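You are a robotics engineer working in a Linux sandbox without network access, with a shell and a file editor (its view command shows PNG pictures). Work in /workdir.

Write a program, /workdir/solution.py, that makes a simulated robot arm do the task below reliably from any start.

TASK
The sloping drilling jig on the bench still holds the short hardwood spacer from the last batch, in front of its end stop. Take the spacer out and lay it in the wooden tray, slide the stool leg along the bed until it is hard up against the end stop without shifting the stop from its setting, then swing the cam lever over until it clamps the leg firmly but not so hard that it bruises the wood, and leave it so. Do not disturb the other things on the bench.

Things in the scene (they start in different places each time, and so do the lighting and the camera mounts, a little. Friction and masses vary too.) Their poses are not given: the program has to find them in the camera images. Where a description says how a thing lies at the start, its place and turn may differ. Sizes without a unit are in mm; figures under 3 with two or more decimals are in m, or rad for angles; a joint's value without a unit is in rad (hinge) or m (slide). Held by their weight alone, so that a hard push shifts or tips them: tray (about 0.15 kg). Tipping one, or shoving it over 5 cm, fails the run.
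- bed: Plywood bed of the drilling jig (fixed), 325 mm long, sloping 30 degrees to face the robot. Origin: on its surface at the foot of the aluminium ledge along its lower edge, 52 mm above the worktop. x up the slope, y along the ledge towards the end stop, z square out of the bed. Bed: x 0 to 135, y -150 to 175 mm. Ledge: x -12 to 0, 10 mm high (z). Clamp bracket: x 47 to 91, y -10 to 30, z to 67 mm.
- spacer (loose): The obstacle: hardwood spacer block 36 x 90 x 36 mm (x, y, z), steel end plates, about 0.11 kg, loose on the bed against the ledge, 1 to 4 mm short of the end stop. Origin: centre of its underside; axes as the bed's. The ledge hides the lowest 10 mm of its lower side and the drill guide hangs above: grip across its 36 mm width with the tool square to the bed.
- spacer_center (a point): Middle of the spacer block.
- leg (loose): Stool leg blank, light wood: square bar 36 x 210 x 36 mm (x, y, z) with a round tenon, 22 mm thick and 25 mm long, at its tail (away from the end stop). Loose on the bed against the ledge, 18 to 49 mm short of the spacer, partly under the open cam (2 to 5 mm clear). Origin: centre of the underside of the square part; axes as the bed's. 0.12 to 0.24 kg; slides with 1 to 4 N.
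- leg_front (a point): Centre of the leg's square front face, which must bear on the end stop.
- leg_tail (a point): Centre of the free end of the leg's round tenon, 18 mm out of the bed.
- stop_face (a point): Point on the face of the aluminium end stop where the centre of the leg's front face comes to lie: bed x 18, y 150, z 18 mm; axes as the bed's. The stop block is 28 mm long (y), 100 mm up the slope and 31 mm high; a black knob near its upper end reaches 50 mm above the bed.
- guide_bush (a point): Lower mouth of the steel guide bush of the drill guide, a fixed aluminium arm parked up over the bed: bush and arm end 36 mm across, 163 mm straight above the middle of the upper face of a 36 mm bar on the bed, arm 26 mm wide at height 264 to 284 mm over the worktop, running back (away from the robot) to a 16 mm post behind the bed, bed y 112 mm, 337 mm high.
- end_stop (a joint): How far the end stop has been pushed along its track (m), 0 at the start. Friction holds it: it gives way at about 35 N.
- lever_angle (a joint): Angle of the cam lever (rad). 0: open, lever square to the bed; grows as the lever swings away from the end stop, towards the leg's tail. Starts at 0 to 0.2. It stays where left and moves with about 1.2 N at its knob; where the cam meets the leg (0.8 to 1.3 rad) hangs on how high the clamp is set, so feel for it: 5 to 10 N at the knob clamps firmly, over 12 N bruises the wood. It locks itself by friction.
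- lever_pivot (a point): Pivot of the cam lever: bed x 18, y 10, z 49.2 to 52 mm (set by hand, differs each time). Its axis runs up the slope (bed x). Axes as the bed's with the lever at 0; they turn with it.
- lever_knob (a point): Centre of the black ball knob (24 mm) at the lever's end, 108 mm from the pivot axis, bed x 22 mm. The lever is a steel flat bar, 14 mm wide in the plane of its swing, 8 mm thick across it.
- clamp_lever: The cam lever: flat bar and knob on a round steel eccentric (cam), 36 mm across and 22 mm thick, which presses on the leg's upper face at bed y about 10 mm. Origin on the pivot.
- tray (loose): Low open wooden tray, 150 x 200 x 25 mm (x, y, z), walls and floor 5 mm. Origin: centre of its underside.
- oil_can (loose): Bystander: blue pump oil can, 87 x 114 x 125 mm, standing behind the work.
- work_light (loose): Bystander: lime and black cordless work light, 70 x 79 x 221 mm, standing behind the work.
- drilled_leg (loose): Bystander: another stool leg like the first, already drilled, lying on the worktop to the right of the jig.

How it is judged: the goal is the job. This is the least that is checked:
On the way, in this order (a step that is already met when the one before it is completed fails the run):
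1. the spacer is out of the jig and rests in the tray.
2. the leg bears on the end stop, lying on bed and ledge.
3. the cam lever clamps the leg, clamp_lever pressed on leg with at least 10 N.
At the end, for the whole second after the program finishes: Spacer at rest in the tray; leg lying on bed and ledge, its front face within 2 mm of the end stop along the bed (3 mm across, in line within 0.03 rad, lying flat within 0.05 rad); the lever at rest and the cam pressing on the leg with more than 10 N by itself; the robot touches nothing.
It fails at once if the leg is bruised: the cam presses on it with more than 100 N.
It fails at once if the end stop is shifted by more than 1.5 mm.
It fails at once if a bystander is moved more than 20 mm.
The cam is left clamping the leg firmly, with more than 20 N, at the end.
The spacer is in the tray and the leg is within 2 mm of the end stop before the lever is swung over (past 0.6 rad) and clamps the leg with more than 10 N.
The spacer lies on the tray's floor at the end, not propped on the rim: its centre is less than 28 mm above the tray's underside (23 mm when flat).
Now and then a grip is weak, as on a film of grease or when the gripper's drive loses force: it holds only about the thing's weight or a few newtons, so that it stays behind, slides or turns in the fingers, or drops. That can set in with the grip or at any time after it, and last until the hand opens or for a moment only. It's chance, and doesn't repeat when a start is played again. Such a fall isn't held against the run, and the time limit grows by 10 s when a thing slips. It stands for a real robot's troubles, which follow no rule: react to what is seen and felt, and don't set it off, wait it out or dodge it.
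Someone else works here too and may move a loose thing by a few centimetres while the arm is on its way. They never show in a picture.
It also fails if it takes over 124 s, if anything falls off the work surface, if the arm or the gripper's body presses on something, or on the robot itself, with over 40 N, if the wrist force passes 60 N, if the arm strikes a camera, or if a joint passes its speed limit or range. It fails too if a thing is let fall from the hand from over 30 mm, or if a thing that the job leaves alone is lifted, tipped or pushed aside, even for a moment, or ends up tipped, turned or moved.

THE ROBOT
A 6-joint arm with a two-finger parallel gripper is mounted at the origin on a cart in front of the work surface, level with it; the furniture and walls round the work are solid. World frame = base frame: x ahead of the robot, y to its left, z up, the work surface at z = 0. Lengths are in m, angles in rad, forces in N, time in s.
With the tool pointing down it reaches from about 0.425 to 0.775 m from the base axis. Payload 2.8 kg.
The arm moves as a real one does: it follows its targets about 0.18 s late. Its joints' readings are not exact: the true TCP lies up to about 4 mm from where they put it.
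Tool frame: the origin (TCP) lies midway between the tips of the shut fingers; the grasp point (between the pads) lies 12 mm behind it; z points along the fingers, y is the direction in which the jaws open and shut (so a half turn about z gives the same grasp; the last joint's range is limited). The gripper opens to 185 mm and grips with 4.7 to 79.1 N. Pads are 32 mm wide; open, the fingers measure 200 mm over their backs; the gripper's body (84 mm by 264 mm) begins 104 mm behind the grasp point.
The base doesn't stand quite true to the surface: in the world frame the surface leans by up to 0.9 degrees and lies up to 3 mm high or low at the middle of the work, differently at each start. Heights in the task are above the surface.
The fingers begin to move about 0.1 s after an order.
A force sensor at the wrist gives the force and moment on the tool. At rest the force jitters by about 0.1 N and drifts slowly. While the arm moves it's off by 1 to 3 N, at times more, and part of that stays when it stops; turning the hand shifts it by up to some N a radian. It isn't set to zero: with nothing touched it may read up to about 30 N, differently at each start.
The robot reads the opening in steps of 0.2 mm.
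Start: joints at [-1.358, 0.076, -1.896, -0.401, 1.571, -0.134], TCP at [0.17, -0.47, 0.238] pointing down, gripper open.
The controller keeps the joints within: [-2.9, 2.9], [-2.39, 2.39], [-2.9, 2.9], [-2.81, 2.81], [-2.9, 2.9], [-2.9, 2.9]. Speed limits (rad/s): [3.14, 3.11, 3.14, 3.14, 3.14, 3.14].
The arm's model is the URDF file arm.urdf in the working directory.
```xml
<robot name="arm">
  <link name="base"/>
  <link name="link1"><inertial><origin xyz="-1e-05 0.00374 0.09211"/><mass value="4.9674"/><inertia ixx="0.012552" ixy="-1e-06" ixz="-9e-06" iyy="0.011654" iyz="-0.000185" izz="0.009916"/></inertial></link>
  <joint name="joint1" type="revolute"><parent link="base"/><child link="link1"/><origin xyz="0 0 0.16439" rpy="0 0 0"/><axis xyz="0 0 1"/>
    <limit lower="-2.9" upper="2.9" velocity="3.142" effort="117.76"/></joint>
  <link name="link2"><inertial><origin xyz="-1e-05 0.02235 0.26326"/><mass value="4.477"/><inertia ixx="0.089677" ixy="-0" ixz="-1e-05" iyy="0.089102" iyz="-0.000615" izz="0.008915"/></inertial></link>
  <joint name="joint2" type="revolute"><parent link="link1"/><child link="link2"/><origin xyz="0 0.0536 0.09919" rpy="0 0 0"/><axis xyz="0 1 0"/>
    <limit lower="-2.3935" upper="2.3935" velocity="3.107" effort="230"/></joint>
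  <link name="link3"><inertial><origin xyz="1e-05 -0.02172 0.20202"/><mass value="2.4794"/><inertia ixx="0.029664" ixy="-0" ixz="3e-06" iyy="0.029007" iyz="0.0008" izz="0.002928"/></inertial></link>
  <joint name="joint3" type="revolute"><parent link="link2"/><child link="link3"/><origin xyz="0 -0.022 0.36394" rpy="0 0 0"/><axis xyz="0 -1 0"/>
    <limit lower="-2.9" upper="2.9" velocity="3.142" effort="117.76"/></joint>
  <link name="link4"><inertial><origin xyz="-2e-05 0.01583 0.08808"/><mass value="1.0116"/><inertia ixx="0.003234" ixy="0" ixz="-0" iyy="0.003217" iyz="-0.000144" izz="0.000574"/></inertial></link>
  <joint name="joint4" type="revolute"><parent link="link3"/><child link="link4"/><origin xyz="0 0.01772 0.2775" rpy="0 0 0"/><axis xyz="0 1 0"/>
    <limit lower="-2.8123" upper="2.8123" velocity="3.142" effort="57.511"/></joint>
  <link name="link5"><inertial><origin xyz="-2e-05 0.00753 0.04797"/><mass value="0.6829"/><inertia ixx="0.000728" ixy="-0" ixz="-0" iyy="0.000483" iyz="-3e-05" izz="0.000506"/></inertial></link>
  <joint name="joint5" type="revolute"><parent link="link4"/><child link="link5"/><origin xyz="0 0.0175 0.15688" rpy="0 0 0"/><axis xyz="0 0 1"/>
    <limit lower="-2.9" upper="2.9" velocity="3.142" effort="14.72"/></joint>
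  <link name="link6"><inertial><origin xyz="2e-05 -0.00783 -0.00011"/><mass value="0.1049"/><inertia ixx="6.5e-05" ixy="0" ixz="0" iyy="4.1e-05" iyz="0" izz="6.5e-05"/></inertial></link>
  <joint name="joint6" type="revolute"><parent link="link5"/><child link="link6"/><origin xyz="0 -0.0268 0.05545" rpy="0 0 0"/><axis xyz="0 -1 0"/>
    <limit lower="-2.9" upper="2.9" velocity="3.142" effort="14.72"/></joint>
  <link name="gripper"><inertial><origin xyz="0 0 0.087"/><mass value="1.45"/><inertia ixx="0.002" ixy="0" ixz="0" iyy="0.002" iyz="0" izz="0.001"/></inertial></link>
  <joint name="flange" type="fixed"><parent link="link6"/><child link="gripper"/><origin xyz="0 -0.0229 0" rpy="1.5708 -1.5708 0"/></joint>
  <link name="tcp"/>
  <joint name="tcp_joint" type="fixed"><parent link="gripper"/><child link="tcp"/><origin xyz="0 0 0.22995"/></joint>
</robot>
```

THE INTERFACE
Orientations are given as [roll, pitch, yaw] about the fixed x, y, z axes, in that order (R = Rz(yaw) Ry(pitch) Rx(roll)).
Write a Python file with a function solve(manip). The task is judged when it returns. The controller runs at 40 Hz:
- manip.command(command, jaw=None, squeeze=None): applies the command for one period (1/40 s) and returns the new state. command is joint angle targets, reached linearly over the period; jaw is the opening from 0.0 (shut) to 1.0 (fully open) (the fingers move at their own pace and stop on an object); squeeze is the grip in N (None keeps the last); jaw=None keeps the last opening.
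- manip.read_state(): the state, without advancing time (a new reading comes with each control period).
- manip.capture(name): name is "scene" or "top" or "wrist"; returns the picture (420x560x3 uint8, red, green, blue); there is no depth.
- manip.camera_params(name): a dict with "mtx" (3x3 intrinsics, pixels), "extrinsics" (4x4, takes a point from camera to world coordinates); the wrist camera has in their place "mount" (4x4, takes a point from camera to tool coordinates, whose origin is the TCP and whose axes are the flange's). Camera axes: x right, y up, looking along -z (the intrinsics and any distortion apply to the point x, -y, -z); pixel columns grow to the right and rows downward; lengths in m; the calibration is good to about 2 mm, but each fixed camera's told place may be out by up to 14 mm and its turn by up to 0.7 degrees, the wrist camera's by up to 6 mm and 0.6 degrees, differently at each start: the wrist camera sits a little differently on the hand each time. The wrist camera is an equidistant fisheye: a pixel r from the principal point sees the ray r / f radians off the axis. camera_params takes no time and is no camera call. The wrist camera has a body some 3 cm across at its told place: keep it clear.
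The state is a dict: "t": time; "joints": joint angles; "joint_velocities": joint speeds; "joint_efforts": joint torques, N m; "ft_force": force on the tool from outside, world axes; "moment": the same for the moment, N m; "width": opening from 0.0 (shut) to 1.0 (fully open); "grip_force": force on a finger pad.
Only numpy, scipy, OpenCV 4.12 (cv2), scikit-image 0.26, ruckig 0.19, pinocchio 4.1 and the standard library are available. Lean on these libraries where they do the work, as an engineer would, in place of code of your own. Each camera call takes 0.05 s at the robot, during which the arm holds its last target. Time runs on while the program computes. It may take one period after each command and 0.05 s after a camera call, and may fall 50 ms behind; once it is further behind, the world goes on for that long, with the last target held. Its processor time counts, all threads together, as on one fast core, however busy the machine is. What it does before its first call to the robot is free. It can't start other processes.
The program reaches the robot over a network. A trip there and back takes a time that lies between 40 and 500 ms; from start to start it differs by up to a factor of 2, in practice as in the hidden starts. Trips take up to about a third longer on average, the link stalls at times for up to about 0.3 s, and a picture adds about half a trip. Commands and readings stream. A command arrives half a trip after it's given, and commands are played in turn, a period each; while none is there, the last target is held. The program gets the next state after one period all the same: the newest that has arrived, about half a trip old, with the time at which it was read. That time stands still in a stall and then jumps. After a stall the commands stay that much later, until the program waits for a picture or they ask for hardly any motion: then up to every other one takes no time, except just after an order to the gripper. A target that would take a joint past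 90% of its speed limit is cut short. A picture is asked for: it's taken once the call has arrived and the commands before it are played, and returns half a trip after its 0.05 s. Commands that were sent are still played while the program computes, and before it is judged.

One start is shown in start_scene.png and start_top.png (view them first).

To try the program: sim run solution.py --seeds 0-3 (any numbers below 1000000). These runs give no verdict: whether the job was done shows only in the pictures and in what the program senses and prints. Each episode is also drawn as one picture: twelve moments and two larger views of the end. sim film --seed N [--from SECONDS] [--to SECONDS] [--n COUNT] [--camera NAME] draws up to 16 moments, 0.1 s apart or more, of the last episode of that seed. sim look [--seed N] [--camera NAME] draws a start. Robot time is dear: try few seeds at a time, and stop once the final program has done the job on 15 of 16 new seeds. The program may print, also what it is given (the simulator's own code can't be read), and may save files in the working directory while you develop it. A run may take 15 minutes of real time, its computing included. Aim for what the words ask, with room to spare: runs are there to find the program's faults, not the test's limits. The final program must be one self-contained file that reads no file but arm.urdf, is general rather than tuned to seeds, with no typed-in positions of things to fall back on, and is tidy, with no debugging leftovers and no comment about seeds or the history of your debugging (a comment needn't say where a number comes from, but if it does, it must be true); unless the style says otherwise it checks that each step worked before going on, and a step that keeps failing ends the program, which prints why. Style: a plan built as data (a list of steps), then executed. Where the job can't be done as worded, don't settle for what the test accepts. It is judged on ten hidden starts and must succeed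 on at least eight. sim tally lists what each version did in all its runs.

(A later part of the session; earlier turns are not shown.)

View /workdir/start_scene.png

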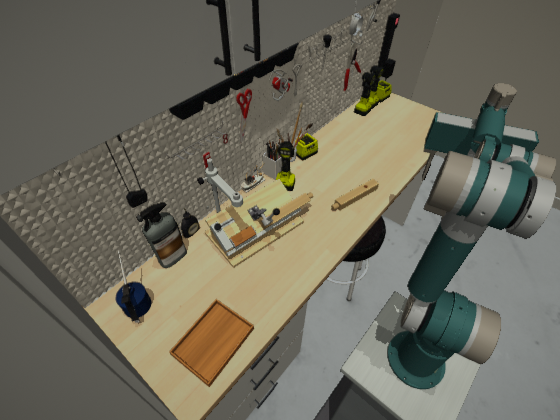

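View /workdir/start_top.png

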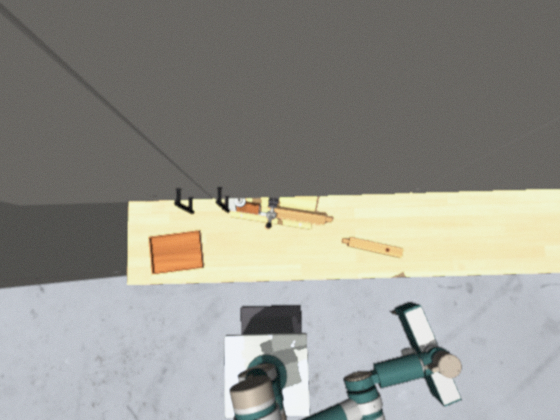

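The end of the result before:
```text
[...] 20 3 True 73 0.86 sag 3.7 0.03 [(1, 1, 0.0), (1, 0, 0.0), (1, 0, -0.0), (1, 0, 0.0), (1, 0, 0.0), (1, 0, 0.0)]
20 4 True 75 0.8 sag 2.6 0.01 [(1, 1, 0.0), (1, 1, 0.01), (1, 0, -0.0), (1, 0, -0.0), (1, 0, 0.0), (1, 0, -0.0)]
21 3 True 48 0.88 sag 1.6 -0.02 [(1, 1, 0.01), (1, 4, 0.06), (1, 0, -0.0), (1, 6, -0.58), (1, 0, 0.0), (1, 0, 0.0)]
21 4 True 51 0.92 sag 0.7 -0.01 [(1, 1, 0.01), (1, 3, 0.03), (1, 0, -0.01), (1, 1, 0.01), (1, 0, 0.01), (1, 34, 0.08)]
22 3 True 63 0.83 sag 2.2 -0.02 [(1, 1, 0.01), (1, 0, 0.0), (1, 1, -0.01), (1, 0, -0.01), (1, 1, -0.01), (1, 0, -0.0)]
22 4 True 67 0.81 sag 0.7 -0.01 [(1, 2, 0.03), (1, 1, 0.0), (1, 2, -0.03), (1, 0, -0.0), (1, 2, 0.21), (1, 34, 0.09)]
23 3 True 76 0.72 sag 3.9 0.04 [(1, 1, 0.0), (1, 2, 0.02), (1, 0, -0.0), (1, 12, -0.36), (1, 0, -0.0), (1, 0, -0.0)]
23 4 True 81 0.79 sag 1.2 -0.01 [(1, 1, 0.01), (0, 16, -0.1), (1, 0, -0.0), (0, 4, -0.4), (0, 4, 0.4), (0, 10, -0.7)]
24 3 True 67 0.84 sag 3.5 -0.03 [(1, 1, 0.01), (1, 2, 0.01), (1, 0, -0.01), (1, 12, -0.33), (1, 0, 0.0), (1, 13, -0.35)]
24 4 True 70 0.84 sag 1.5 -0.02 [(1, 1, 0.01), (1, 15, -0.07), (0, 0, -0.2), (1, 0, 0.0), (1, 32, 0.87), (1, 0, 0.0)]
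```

```bash
cd /workdir && wc -l solution.py && sed -n 1,620p solution.py
```

```bash
cd /workdir && sed -n 620,1230p solution.py
```

```text
1215 solution.py
"""Load a stool leg into the drilling jig: spacer out, leg to the end stop, cam clamped.

The things are found by fitting a box model of them to wrist pictures, the contacts are made by
feel, and the job itself is the list PLAN at the end of the file. Units are m, rad, N and s.
"""
from collections import Counter, deque, namedtuple
from itertools import product

import cv2
import numpy as np
import pinocchio as pin
import ruckig
from scipy.optimize import differential_evolution, least_squares
from scipy.spatial.transform import Rotation
from scipy.stats import qmc

MM = 1e-3
PERIOD = 1 / 40
X, Y, Z = np.eye(3)
DOWN = np.diag([1.0, -1.0, -1.0, 1.0])      # the tool pointing down, its camera ahead of it


class Fault(Exception):
    """A step did not work; the message says why."""


def require(condition, complaint):
    if not condition:
        raise Fault(complaint)


# ---------------------------------------------------------------------------------------------
# Poses (4 x 4 matrices)

def shift(x=0.0, y=0.0, z=0.0):
    pose = np.eye(4)
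    pose[:3, 3] = x, y, z
    return pose


def turn(rotation_vector):
    pose = np.eye(4)
    pose[:3, :3] = pin.exp3(np.asarray(rotation_vector, float))
    return pose


def inverse(pose):
    return np.linalg.inv(pose)


def apply(pose, points):
    return points @ pose[:3, :3].T + pose[:3, 3]


def difference(start, end):
    """The translation and the rotation vector from one pose to another."""
    return end[:3, 3] - start[:3, 3], pin.log3(start[:3, :3].T @ end[:3, :3])


def between(start, end, share):
    offset, rotation = difference(start, end)
    return shift(*share * offset) @ start @ turn(share * rotation)


def path_length(start, end):
    """How far the tool or, in a turn, its wrist has to travel."""
    offset, rotation = difference(start, end)
    return max(np.linalg.norm(offset), 0.25 * np.linalg.norm(rotation), 1e-6)


def close(one, other):
    offset, rotation = difference(one, other)
    return abs(offset).max() < 8 * MM and abs(rotation).max() < 0.08


def offsets(rows):
    """Poses from rows of (x, y, z, turn about x, turn about y, turn about z), as Rz Rx Ry."""
    poses = np.tile(np.eye(4), (len(rows), 1, 1))
    poses[:, :3, 3] = rows[:, :3]
    poses[:, :3, :3] = Rotation.from_euler("ZXY", rows[:, [5, 3, 4]]).as_matrix()
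    return poses


def unit(vectors):
    return vectors / np.maximum(np.linalg.norm(vectors, axis=-1, keepdims=True), 1e-12)


# ---------------------------------------------------------------------------------------------
# Shapes of the things

# How warm a material's colour is, from grey metal (0) to hardwood (1). BLACK parts are told by
# their darkness instead. UNKNOWN boxes only enclose a shape: they hide what lies behind them.
METAL, BENCH, PALE, HARDWOOD, BLACK, UNKNOWN = 0.0, 0.42, 0.62, 1.0, -1.0, np.nan
HARDWOOD_WARMTH = 1.08         # log(red / blue) of hardwood, less that of metal

Box = namedtuple("Box", "frame low high tone")


def box(frame, xs, ys, zs, tone=UNKNOWN):
    """A box from its extents in mm along the axes of a frame."""
    low, high = np.sort([xs, ys, zs]).T * MM
    return Box(frame, low, high, tone)


BED_SLOPE = np.radians(30)
BED_HEIGHT = 52 * MM
BAR = 36 * MM                  # width and height of the leg and of the spacer
LEG_LENGTH = 235 * MM          # with its tenon
STOP_Y = 150 * MM
PIVOT = np.array([22, 10, 50.6]) * MM   # on the lever's axis, in the plane of the knob
LEVER_LENGTH = 108 * MM
KNOB_RADIUS = 12 * MM
TRAY_FLOOR = 5 * MM
TRAY_INSIDE = np.array([70, 95]) * MM   # half sizes
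LEG_SEAT = shift(BAR / 2, STOP_Y, BAR / 2)      # in the bed's frame
SPACER_SEAT = shift(y=-47.5 * MM) @ LEG_SEAT
REACH = (0.425, 0.775)
FULL_OPENING = 185 * MM
FINGER_HALF_WIDTH = 16 * MM
FINGERTIP_THICKNESS = 7 * MM

JIG = [
    box("bed", (0, 135), (-150, 175), (-12, 0), BENCH),
    box("bed", (-12, 0), (-150, 175), (-12, 10), METAL),       # ledge
    box("bed", (5, 105), (150, 178), (1, 31), METAL),          # end stop
    box("bed", (79, 97), (90, 175), (0, 0.5), METAL),          # its track
    box("bed", (47, 91), (-10, 30), (0, 6), METAL),            # foot of the clamp bracket
    box("bed", (72, 100), (150, 178), (31, 51)),               # knob of the end stop
    box("bed", (45, 66), (-11, 31), (6, 68)),                  # upright of the clamp bracket
    box("bed", (29, 47), (2, 18), (42, 59)),                   # shaft of the cam
    box("stand", (-38, 170), (-152, 177), (0, 10), BENCH),     # base plate
    box("stand", (-22, 17), (93, 131), (254, 300)),            # guide bush
    box("stand", (0, 190), (97, 127), (262, 286)),             # guide arm
    box("stand", (135, 190), (94, 130), (0, 337)),             # guide post
    box("lever", (-17, 9), (-19, 19), (-12, 26)),              # cam
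    box("lever", (-6, 6), (-9, 9), (0, 98)),                   # flat bar
]
LEG = [
    box("leg", (-18, 18), (-210, 0), (-18, 18), PALE),
    box("leg", (-10, 10), (-235, -210), (-10, 10), PALE),      # tenon
]
SPACER = [
    box("spacer", (-17.5, 17.5), (-42.5, 42.5), (-17.5, 17.5), HARDWOOD),
    *(box("spacer", (-17.5, 17.5), (42.5 * s, 45 * s), (-17.5, 17.5), METAL) for s in (-1, 1)),
]
TRAY = [
    box("tray", (-75, 75), (-100, 100), (0, 5), HARDWOOD),
    *(box("tray", (70 * s, 75 * s), (-100, 100), (0, 25), HARDWOOD) for s in (-1, 1)),
    *(box("tray", (-75, 75), (95 * s, 100 * s), (0, 25), HARDWOOD) for s in (-1, 1)),
]
PADS = ("left", "right")
FINGERS = tuple(zip(PADS, (-1, 1)))
HAND = [
    *(box(name, (-16, 16), (0, 3 * s), (-62, 0), BLACK) for name, s in FINGERS),     # pads
    *(box(name, (-13, 20), (s, 18 * s), (-116, -2)) for name, s in FINGERS),
    *(box(name, (-22, 22), (0, 50 * s), (-140, -100)) for name, s in FINGERS),       # slides
    box("tool", (-28, 28), (-140, 140), (-205, -140)),                               # body
]
EVERYTHING = JIG + LEG + SPACER + TRAY + HAND
OBSTACLES = JIG + LEG + TRAY + [
    box("lever", (-12, 12), (-12, 12), (96, 120)),             # knob
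    box("oil can", (-60, 60), (-60, 60), (0, 125)),
    box("wall", (0, 1000), (-15, 500), (0, 1000)),
    box("stand", (-1000, 1000), (-1000, 1000), (-100, 0)),     # worktop
]


def corners(part):
    return np.array(list(product(*zip(part.low, part.high))))


def spacer_corners(pose):
    return apply(pose, np.vstack([corners(part) for part in SPACER]))


def tray_margin(spacer):
    """How far a spacer, posed in the tray's frame, stays from the tray's walls."""
    return (TRAY_INSIDE - abs(spacer_corners(spacer)[:, :2])).min()


def edge_points(part, spacing):
    """Points along the twelve edges of a box, and the edge's direction at each."""
    points, directions = [], []
    for axis in range(3):
        count = max(1, round((part.high[axis] - part.low[axis]) / spacing))
        shares = [(np.arange(count) + 0.5) / count if k == axis else (0, 1) for k in range(3)]
        points.append(part.low + np.array(list(product(*shares))) * (part.high - part.low))
        directions.append(np.tile(np.eye(3)[axis], (4 * count, 1)))
    return np.vstack(points), np.vstack(directions)


def face_points(part, spacing):
    """Points over the six faces of a box, and the outward normal times the area of each."""
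    size = part.high - part.low
    counts = np.maximum(1, np.round(size / spacing)).astype(int)
    points, normals = [], []
    for axis, side in product(range(3), (0, 1)):
        shares = [(side,) if k == axis else (np.arange(n) + 0.5) / n for k, n in enumerate(counts)]
        grid = np.array(list(product(*shares)))
        area = size.prod() / size[axis] / len(grid)
        points.append(part.low + grid * size)
        normals.append(np.tile((2 * side - 1) * area * np.eye(3)[axis], (len(grid), 1)))
    return np.vstack(points), np.vstack(normals)


# ---------------------------------------------------------------------------------------------
# Seeing

class View:
    """A picture of the fisheye wrist camera, with the hand's pose and opening at the time."""

    def __init__(self, image, intrinsics, tool, opening):
        self.tool, self.opening = tool, opening
        self.focal, self.centre = intrinsics[0, 0], intrinsics[:2, 2]
        haze = np.percentile(cv2.blur(image, (5, 5))[::3, ::3].min(axis=2), 2)
        colours = np.maximum(image - np.float32(haze), 0) + 8
        red, green, blue = cv2.split(np.log(colours))
        self.brightness = colours.mean(axis=2)
        self.warmth = red - blue        # much the same in light and in shadow
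        self.brown = cv2.blur(red - green, (3, 3)) > 0.35
        self.blue = cv2.blur(blue - green, (7, 7)) > 0.25

    def pixels(self, points):
        """The pixels of points given in camera coordinates."""
        radius = np.hypot(points[..., 0], points[..., 1]) + 1e-12
        scale = self.focal * np.arctan2(radius, -points[..., 2]) / radius
        return self.centre + points[..., :2] * (1, -1) * scale[..., None]

    def rays(self, pixels):
        """The directions, in camera coordinates, in which pixels look."""
        flat = (pixels - self.centre) * (1, -1) / self.focal
        angle = np.linalg.norm(flat, axis=-1, keepdims=True)
        return np.concatenate([unit(flat) * np.sin(angle), -np.cos(angle)], axis=-1)

    def contains(self, pixels, margin):
        size = np.array(self.warmth.shape[::-1])
        return ((pixels > margin) & (pixels < size - 1 - margin)).all(axis=-1)

    def find_edges(self, pixels, normals, tones, reach):
        """How far along its normal each expected edge really lies, and whether it is there."""
        contrast, dark = tones[1] - tones[0], (tones == BLACK).any(axis=0)
        woods = (tones.max(axis=0) == HARDWOOD) & (tones.min(axis=0) > METAL)
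        steps = np.arange(-reach - 1.5, reach + 1.6, 0.5)
        lines = pixels[:, None] + steps[:, None] * normals[:, None]
        light, cue = sample(self.brightness, lines), sample(self.warmth, lines)
        cue[dark] = np.sqrt(light[dark]) / 8
        cue[woods] -= 0.25 * np.log(light[woods])       # unlit hardwood shows little colour
        slope = (cue[:, 4:] - cue[:, :-4]) * np.sign(contrast)[:, None]
        steps, rows = steps[2:-2], np.arange(len(pixels))
        best = (slope * np.exp(-0.5 * (steps / reach) ** 2))[:, 1:-1].argmax(axis=1) + 1
        before, peak, after = (slope[rows, best + k] for k in (-1, 0, 1))
        found = (peak > np.minimum(0.35 * abs(contrast), 0.2)) & (peak >= np.maximum(before, after))
        fraction = (after - before) / np.maximum(2 * (2 * peak - before - after), 1e-6)
        return steps[best] + 0.5 * fraction, found


def sample(image, pixels):
    return cv2.remap(image, pixels.astype(np.float32), None, cv2.INTER_LINEAR)


Edges = namedtuple("Edges", "view frame points pixels normals expected")

# How far a pose may be out: three lengths and three angles.
MOUNT_DOUBT = (0.004, 0.004, 0.004, 0.005, 0.005, 0.005)
STAND_DOUBT = (0.002, 0.002, 0.001, 0.003, 0.003, 0.004)
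FLAT_DOUBT = (0.004, 0.004, 0, 0, 0, 0.1)
LOOSE_DOUBT = (0.004, 0.004, 0.004, 0.1, 0.1, 0.1)
HELD_DOUBT = (0, 0.004, 0.004, 0.25, 0, 0)
LEVER_DOUBT = (0, 0, 0.001, 0.1, 0, 0)
LEG_DOUBT = (0.001, 0.005, 0, 0, 0, 0.01)
TRAY_DOUBT = (0.02, 0.02, 0.002, 0, 0, 0.2)
TRAY_SHIFT = (0.06, 0.06, 0, 0, 0, 0.5)


class Scene:
    """Where everything is believed to be: a tree of frames, each posed in its parent.

    "stand" lies on the worktop under the bed's origin, "leg" at the centre of the leg's front
    face, "spacer" at the spacer's centre and "lever" on the lever's axis.
    """

    def __init__(self, mount):
        self.parent = {"stand": "world", "bed": "stand", "tray": "stand", "leg": "bed",
                       "spacer": "bed", "lever": "bed", "camera": "tool"}
        self.local = {name: np.eye(4) for name in self.parent}
        self.local.update(camera=np.array(mount), lever=shift(*PIVOT),
                          bed=shift(z=BED_HEIGHT) @ turn(-BED_SLOPE * Y))
        self.grey = 0.0         # the warmth of grey metal in this light
        self.spacer_doubt = FLAT_DOUBT

    def pose(self, frame, view=None):
        """A frame's pose in the world; frames on the hand need a view."""
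        if frame == "world":
            return np.eye(4)
        if frame == "tool":
            return view.tool
        if frame in self.parent:
            return self.pose(self.parent[frame], view) @ self.local[frame]
        return view.tool @ shift(y=dict(FINGERS)[frame] * view.opening / 2)

    def put(self, frame, parent, pose):
        self.parent[frame], self.local[frame] = parent, pose

    def relative(self, frame, other, view=None):
        return inverse(self.pose(other, view)) @ self.pose(frame, view)

    def in_camera(self, frame, view):
        return self.relative(frame, "camera", view)

    def balance_colours(self, view):
        require(view.brown.sum() > 1000, "no hardwood is in sight")
        self.grey = np.median(view.warmth[view.brown]) - HARDWOOD_WARMTH

    def trace(self, view, pixels, parts):
        """The distance and the tone of what the model shows at each pixel."""
        rays = view.rays(pixels)
        distance, tone = np.full(len(rays), np.inf), np.full(len(rays), BENCH)
        cameras = {name: inverse(self.in_camera(name, view)) for name in {p.frame for p in parts}}
        slopes = {name: 1 / (pose[:3, :3] @ rays.T + 1e-12) for name, pose in cameras.items()}
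        for part in parts:
            eye, slope = cameras[part.frame][:3, 3], slopes[part.frame]
            low, high = (part.low - eye)[:, None] * slope, (part.high - eye)[:, None] * slope
            enter, leave = np.minimum(low, high).max(axis=0), np.maximum(low, high).min(axis=0)
            hit = (0 < enter) & (enter < leave) & (enter < distance)
            distance[hit], tone[hit] = enter[hit], part.tone
        knob = apply(self.in_camera("lever", view), LEVER_LENGTH * Z)
        along = rays @ knob
        hit = (knob @ knob - along ** 2 < KNOB_RADIUS ** 2) & (0 < along) & (along < distance)
        distance[hit], tone[hit] = along[hit], BLACK
        return distance, tone

    def outline(self, view, frame, parts):
        """Points of a frame's model that may lie on an edge in the picture, with directions."""
        if frame == "lever":
            sight = unit(inverse(self.in_camera(frame, view))[:3, 3] - LEVER_LENGTH * Z)
            spokes = Rotation.from_rotvec(np.outer(np.linspace(0, 2 * np.pi, 48, False), sight))
            spokes = spokes.apply(unit(np.cross(sight, X)))
            return LEVER_LENGTH * Z + KNOB_RADIUS * spokes, np.cross(sight, spokes)
        own = [edge_points(p, 4 * MM) for p in parts if p.frame == frame and not np.isnan(p.tone)]
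        return tuple(np.vstack(column) for column in zip(*own))

    def borders(self, view, frame, parts):
        """The outline points that should show as a border between two materials.

        Returns them with their pixels, their normals in the picture and the tones either side.
        """
< truncated lines 348-354 >
...ance, tone = (a.reshape(4, -1) for a in self.trace(view, sides, parts))
        hidden = abs(distance[1:3].min(axis=0) - np.linalg.norm(apply(pose, points), axis=1))
        shows = ((hidden < 3 * MM) & (abs(tone[2] - tone[1]) > 0.1) & view.contains(pixels, 10)
                 & (tone[0] == tone[1]) & (tone[2] == tone[3]))
        return points[shows], pixels[shows], normals[shows], tone[1:3, shows]

    def match_edges(self, view, frame, parts, reach):
        """Find a frame's borders in the picture, within reach pixels of the model."""
        points, pixels, normals, tones = self.borders(view, frame, parts)
        if not len(points):
            return Edges(view, frame, points, pixels, normals, 0)
        error, found = view.find_edges(pixels, normals, tones, reach)
        pixels = pixels + error[:, None] * normals
        return Edges(view, frame, points[found], pixels[found], normals[found], len(points))

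    def edge_errors(self, edges):
        points = apply(self.in_camera(edges.frame, edges.view), edges.points)
        return ((edges.view.pixels(points) - edges.pixels) * edges.normals).sum(axis=1)

    def fit(self, views, frames, doubt, reaches=(6, 3, 2), parts=None):
        """Refine poses until the edges of the given frames agree with the pictures.

        doubt gives, for each frame that may move, how far (three lengths, three angles).
        Returns, for each of frames, the share of its expected edges that is really there.
        """
        parts = parts or EVERYTHING
        start = {name: self.local[name] for name in doubt}
        scale = np.array(list(doubt.values()), float)
        free = scale > 0

        def residuals(values, matches):
            change = np.zeros_like(scale)
            change[free] = values * scale[free]
            for name, row in zip(doubt, change):
                self.local[name] = start[name] @ shift(*row[:3]) @ turn(row[3:])
            errors = np.concatenate([self.edge_errors(edges) for edges in matches])
            soft = reach / 3
            return np.r_[0.5 * soft * np.arcsinh(errors / soft), values]

        values = np.zeros(free.sum())
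        for reach in reaches:
            matches = [self.match_edges(v, f, parts, reach) for v in views for f in frames]
            values = least_squares(residuals, values, args=(matches,), max_nfev=5).x
            residuals(values, matches)
        return {f: sum((abs(self.edge_errors(e)) < 1.5).sum() for e in matches if e.frame == f)
                / max(10, sum(e.expected for e in matches if e.frame == f)) for f in frames}

    def evidence(self, view, others, tones):
        """For each tone, how much better it explains each pixel than the other parts do."""
        height, width = view.warmth.shape
        grid = np.mgrid[1:height:3, 1:width:3][::-1].transpose(1, 2, 0)
        behind = self.trace(view, grid.reshape(-1, 2), others)[1].reshape(grid.shape[:2])
        behind = cv2.resize(behind, (width, height), interpolation=cv2.INTER_NEAREST)
        seen = cv2.GaussianBlur((view.warmth - self.grey) / HARDWOOD_WARMTH, (0, 0), 0.5)
        gains = {tone: (abs(seen - behind) - abs(seen - tone)) / 0.3 for tone in tones}
        return {tone: np.where(behind >= METAL, gain.clip(-1, 1), 0).astype(np.float32)
                for tone, gain in gains.items()}

    def search(self, frame, score, spread, tries=1024):
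        """Move a frame, within spread (three lengths, three angles), to where score is highest."""
        spread = np.array(spread, float)
        free = spread > 0

        def poses(columns):
            rows = np.zeros((columns.shape[1], 6))
            rows[:, free] = columns.T * spread[free]
            return offsets(rows)

        guesses = 2 * qmc.Sobol(free.sum(), scramble=False).random(tries) - 1
        best = guesses[np.argsort(-score(poses(guesses.T)))[:12 * free.sum()]]
        result = differential_evolution(
            lambda columns: -score(poses(columns)), [(-1, 1)] * free.sum(), init=best, seed=0,
            maxiter=8 * free.sum(), vectorized=True, updating="deferred", polish=False, tol=1e-3)
        self.local[frame] = self.local[frame] @ poses(result.x[:, None])[0]
        return -result.fun

    def cover_score(self, frame, own, evidence, spacing):
        """A score for search: the evidence, in pixels, that the frame's boxes would cover.

        evidence holds, for each view, a picture for each tone.
        """
        patches = []
        for (view, pictures), part in product(evidence.items(), own):
            to_frame = self.relative(part.frame, frame, view)
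            points, normals = face_points(part, spacing)
            for other in (other for other in own if other.frame == part.frame):
                outside = points + 0.5 * MM * unit(normals)
                bare = ((outside < other.low) | (outside > other.high)).any(axis=1)
                points, normals = points[bare], normals[bare]
            patches.append((view, self.in_camera(frame, view), pictures[part.tone],
                            apply(to_frame, points), normals @ to_frame[:3, :3].T))

        def score(moves):
            total = 0
            for view, pose, picture, points, normals in patches:
                poses = pose @ moves
                rotations = poses[:, :3, :3].transpose(0, 2, 1)
                places = points @ rotations + poses[:, None, :3, 3]
                facing = np.maximum(0, -np.einsum("ijk,ijk->ij", normals @ rotations, places))
                area = view.focal ** 2 * facing / np.einsum("ijk,ijk->ij", places, places) ** 1.5
                total += (area * sample(picture, view.pixels(places))).sum(axis=1)
            return total

        return score

    def locate(self, views, own, spread, spacing, tries=1024):
        """Search for one thing where it best explains what the rest of the model does not."""
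        frame = own[0].frame
        others = [part for part in EVERYTHING if part.frame != frame]
        evidence = {view: self.evidence(view, others, {p.tone for p in own}) for view in views}
        return self.search(frame, self.cover_score(frame, own, evidence, spacing), spread, tries)

    def calibrate_camera(self, views):
        """Correct the camera's mount so that the finger pads are seen where they are."""
        pads = self.fit(views, PADS, {"camera": MOUNT_DOUBT}, (14, 6, 3, 2), HAND)
        require(min(pads.values()) > 0.3, "the finger pads are not where the camera expects them")

    def find_jig(self, view):
        """Search the arm's reach for the jig's pattern of metal and hardwood."""
        self.put("stand", "world", shift(np.mean(REACH)))
        self.put("spacer", "bed", SPACER_SEAT)
        own = [part for part in JIG + SPACER if part.tone in (METAL, HARDWOOD)]
        evidence = {view: self.evidence(view, HAND, (METAL, HARDWOOD))}
        for spacing, spread, tries in ((30 * MM, (np.ptp(REACH) / 2, 0.2, 0, 0, 0, 0.45), 8192),
                                       (8 * MM, (0.02, 0.02, 0, 0, 0, 0.1), 128)):
            self.search("stand", self.cover_score("stand", own, evidence, spacing), spread, tries)
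        self.find_lever(view)
        self.put("leg", "bed", shift(BAR / 2, PIVOT[1], BAR / 2))
        seen = self.fit([view], ("bed", "spacer", "lever"),
                        {"stand": (0.01, 0.01, 0.003, 0.008, 0.008, 0.05),
                         "spacer": (0, 0.002, 0, 0, 0, 0), "lever": LEVER_DOUBT}, (8, 4, 2))
        require(seen["bed"] > 0.45, "the jig is not in sight")

    def find_lever(self, view):
        """Turn the model's lever to where the picture is darkest round its knob."""
        self.put("lever", "bed", shift(*PIVOT) @ turn(0.75 * X))
        pose = self.in_camera("lever", view)
        darkness = -np.log(view.brightness)
        darkness = cv2.blur(darkness, (17, 17)) - 0.5 * cv2.blur(darkness, (45, 45))

        def score(moves):
            knobs = (pose @ moves @ shift(z=LEVER_LENGTH))[None, :, :3, 3]
            return sample(darkness, view.pixels(knobs))[0]

        self.search("lever", score, (0, 0, 0, 0.85, 0, 0), 128)

    def find_tray(self, view, spread):
        """Search within spread. Partly hidden, it looks alike a quarter turn on, so try both."""
        block = [box("tray", (-75, 75), (-100, 100), (0, 25), HARDWOOD)]
        others = [part for part in EVERYTHING if part.frame != "tray"]
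        evidence = {view: self.evidence(view, others, (HARDWOOD,))}
        before = self.local["tray"]
        self.search("tray", self.cover_score("tray", block, evidence, 25 * MM), spread)
        rough, finds = self.local["tray"], [(0, before)]
        for yaw in (0, np.pi / 2):
            self.local["tray"] = rough @ turn(yaw * Z)
            covered = self.search("tray", self.cover_score("tray", block, evidence, 8 * MM),
                                  (0.04, 0.04, 0, 0, 0, 0.2), 64)
            seen = self.fit([view], ("tray",), {"tray": TRAY_DOUBT}, (12, 5, 2))["tray"]
            if seen > 0.45:
                finds.append((covered * seen, self.local["tray"]))
        score, self.local["tray"] = max(finds, key=lambda find: find[0])
        require(score > 0, "the tray is not in sight")

    def find_leg(self, view):
        """Slide the model's leg along the ledge until the outline of its tail fits."""
        points, _, normals, tones = self.borders(view, "leg", LEG)
        tail = points[:, 1] < 60 * MM - LEG_LENGTH
        require(tail.any(), "the leg's tail is out of sight")
        inwards = 1.5 * (normals * np.sign(tones[1] - tones[0])[:, None])[tail]
        self.put("leg", "bed", shift(y=-0.09) @ LEG_SEAT)
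        pose = self.in_camera("leg", view)

        def score(moves):
            pixels = view.pixels(np.array([apply(pose @ move, points[tail]) for move in moves]))
            step = sample(view.warmth, pixels + inwards) - sample(view.warmth, pixels - inwards)
            return np.clip(step, -0.1, 0.1).sum(axis=1)

        self.search("leg", score, (0, 0.095, 0, 0, 0, 0), 256)
        self.fit([view], ("leg",), {"leg": LEG_DOUBT}, (4, 2))

    def find_seated_spacer(self, view):
        """Whether the spacer lies on the bed by the ledge; if so, the model's does too."""
        self.put("spacer", "bed", shift(10 * MM, -20 * MM) @ SPACER_SEAT)
        covered = self.locate([view], SPACER, (0.014, 0.03, 0, 0, 0, 0.2), 5 * MM, 256)
        self.spacer_doubt = FLAT_DOUBT
        return covered > 500 and self.fit_spacer([view]) > 0.6

    def fit_spacer(self, views, reaches=(6, 3, 2)):
        return self.fit(views, ("spacer",), {"spacer": self.spacer_doubt}, reaches)["spacer"]

    def find_loose_spacer(self, views):
        """Search the bed, the tray and the worktop for the spacer, lying flat or propped up."""
        others = [part for part in EVERYTHING if part.frame != "spacer"]
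        sharp = {view: self.evidence(view, others, (METAL, HARDWOOD)) for view in views}
        soft = {view: {tone: cv2.GaussianBlur(np.maximum(picture, -0.1 - tone), (0, 0), 3)
                       for tone, picture in sharp[view].items()} for view in views}
        finds = []
        for parent, (x, y, floor), (wide, long) in (("bed", (0.02, 0.11, 0), (0.04, 0.08)),
                                                    ("tray", (0, 0, TRAY_FLOOR), (0.085, 0.11)),
                                                    ("stand", (-0.06, 0.2, 0), (0.22, 0.3))):
            self.put("spacer", parent, shift(x, y, floor + BAR / 2))
            self.search("spacer", self.cover_score("spacer", SPACER, soft, 14 * MM),
                        (wide, long, 0, 0, 0, 1.6), 4096)
            for rise, spread, doubt, favour in (
                    (0, (0.01, 0.01, 0, 0, 0, 0.2), FLAT_DOUBT, 1.3),
                    (0.016, (0.015, 0.015, 0.018, 0.6, 0.8, 0.3), LOOSE_DOUBT, 1.0)):
                self.local["spacer"] = self.local["spacer"] @ shift(z=rise)
                score = self.cover_score("spacer", SPACER, sharp, 7 * MM)
                covered = self.search("spacer", score, spread, 512)
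                self.spacer_doubt = doubt
                seen = self.fit_spacer(views, (4, 2))
                if covered > 90 and seen > 0.45:
                    finds.append((favour * covered * seen, doubt, self.relative("spacer", "stand")))
        require(finds, "the spacer is not in sight")
        _, self.spacer_doubt, pose = max(finds, key=lambda find: find[0])
        self.put("spacer", "stand", pose)

    def fit_held_spacer(self, view):
        """Refine its pose between the pads; True if its end plates are then where expected."""
        self.fit([view], ("spacer",), {"spacer": HELD_DOUBT}, (10, 5, 2))
        points, pixels, normals, tones = self.borders(view, "spacer", EVERYTHING)
        plates = abs(points[:, 1]) > 42 * MM
        return plates.any() and view.find_edges(pixels, normals, tones, 2)[1][plates].mean() > 0.6

    def find_held_spacer(self, view):
        """Follow any slide or turn of the spacer between the pads; False if it is not seen."""
        before = self.local["spacer"]
        if not self.fit_held_spacer(view):
            self.local["spacer"] = before
            self.locate([view], SPACER, (0, 0.025, 0.025, 0.9, 0, 0), 6 * MM, 4096)
            if not self.fit_held_spacer(view):
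                self.local["spacer"] = before
                return False
        return True

    def find_oil_can(self, view):
        """Note the largest blue patch as a place to keep away from."""
        count, _, stats, centres = cv2.connectedComponentsWithStats(view.blue.astype(np.uint8))
        if count > 1:
            camera = self.pose("camera", view)
            ray = camera[:3, :3] @ view.rays(centres[1 + stats[1:, cv2.CC_STAT_AREA].argmax()])
            x, y, _ = camera[:3, 3] + ray * (40 * MM - camera[2, 3]) / ray[2]
            self.put("oil can", "world", shift(x, y))

    def find_wall(self, view):
        """Find where, left of the tray, the bright worktop ends at a tall grey cabinet."""
        ys = self.pose("tray")[1, 3] + np.arange(0.08, 0.5, 2 * MM)
        grid = np.array([[(x, y, 0) for y in ys] for x in np.linspace(*REACH, 15)])
        pixels = view.pixels(apply(self.in_camera("world", view), grid))
        pixels = pixels[:, view.contains(pixels, 1).mean(axis=0) > 0.7]
        light = np.percentile(sample(view.brightness, pixels), 80, axis=0)
        self.put("wall", "world", shift(y=ys[2 + np.argmax(light[:-4] - light[4:])]))

    def spacer_lies_on_jig(self):
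        x, y, z = self.relative("spacer", "bed")[:3, 3]
        return x > -20 * MM and y < 180 * MM and z > 0

    def spacer_lies_in_tray(self):
        pose = self.relative("spacer", "tray")
        return tray_margin(pose) > -2 * MM and pose[2, 3] < 29 * MM and abs(pose[2, 1]) < 0.1

    def lever_angle(self):
        return pin.log3(self.local["lever"][:3, :3])[0]

    def distance(self, points):
        """The least distance from world points to anything but the spacer, or a little less."""
        nearest = np.inf
```

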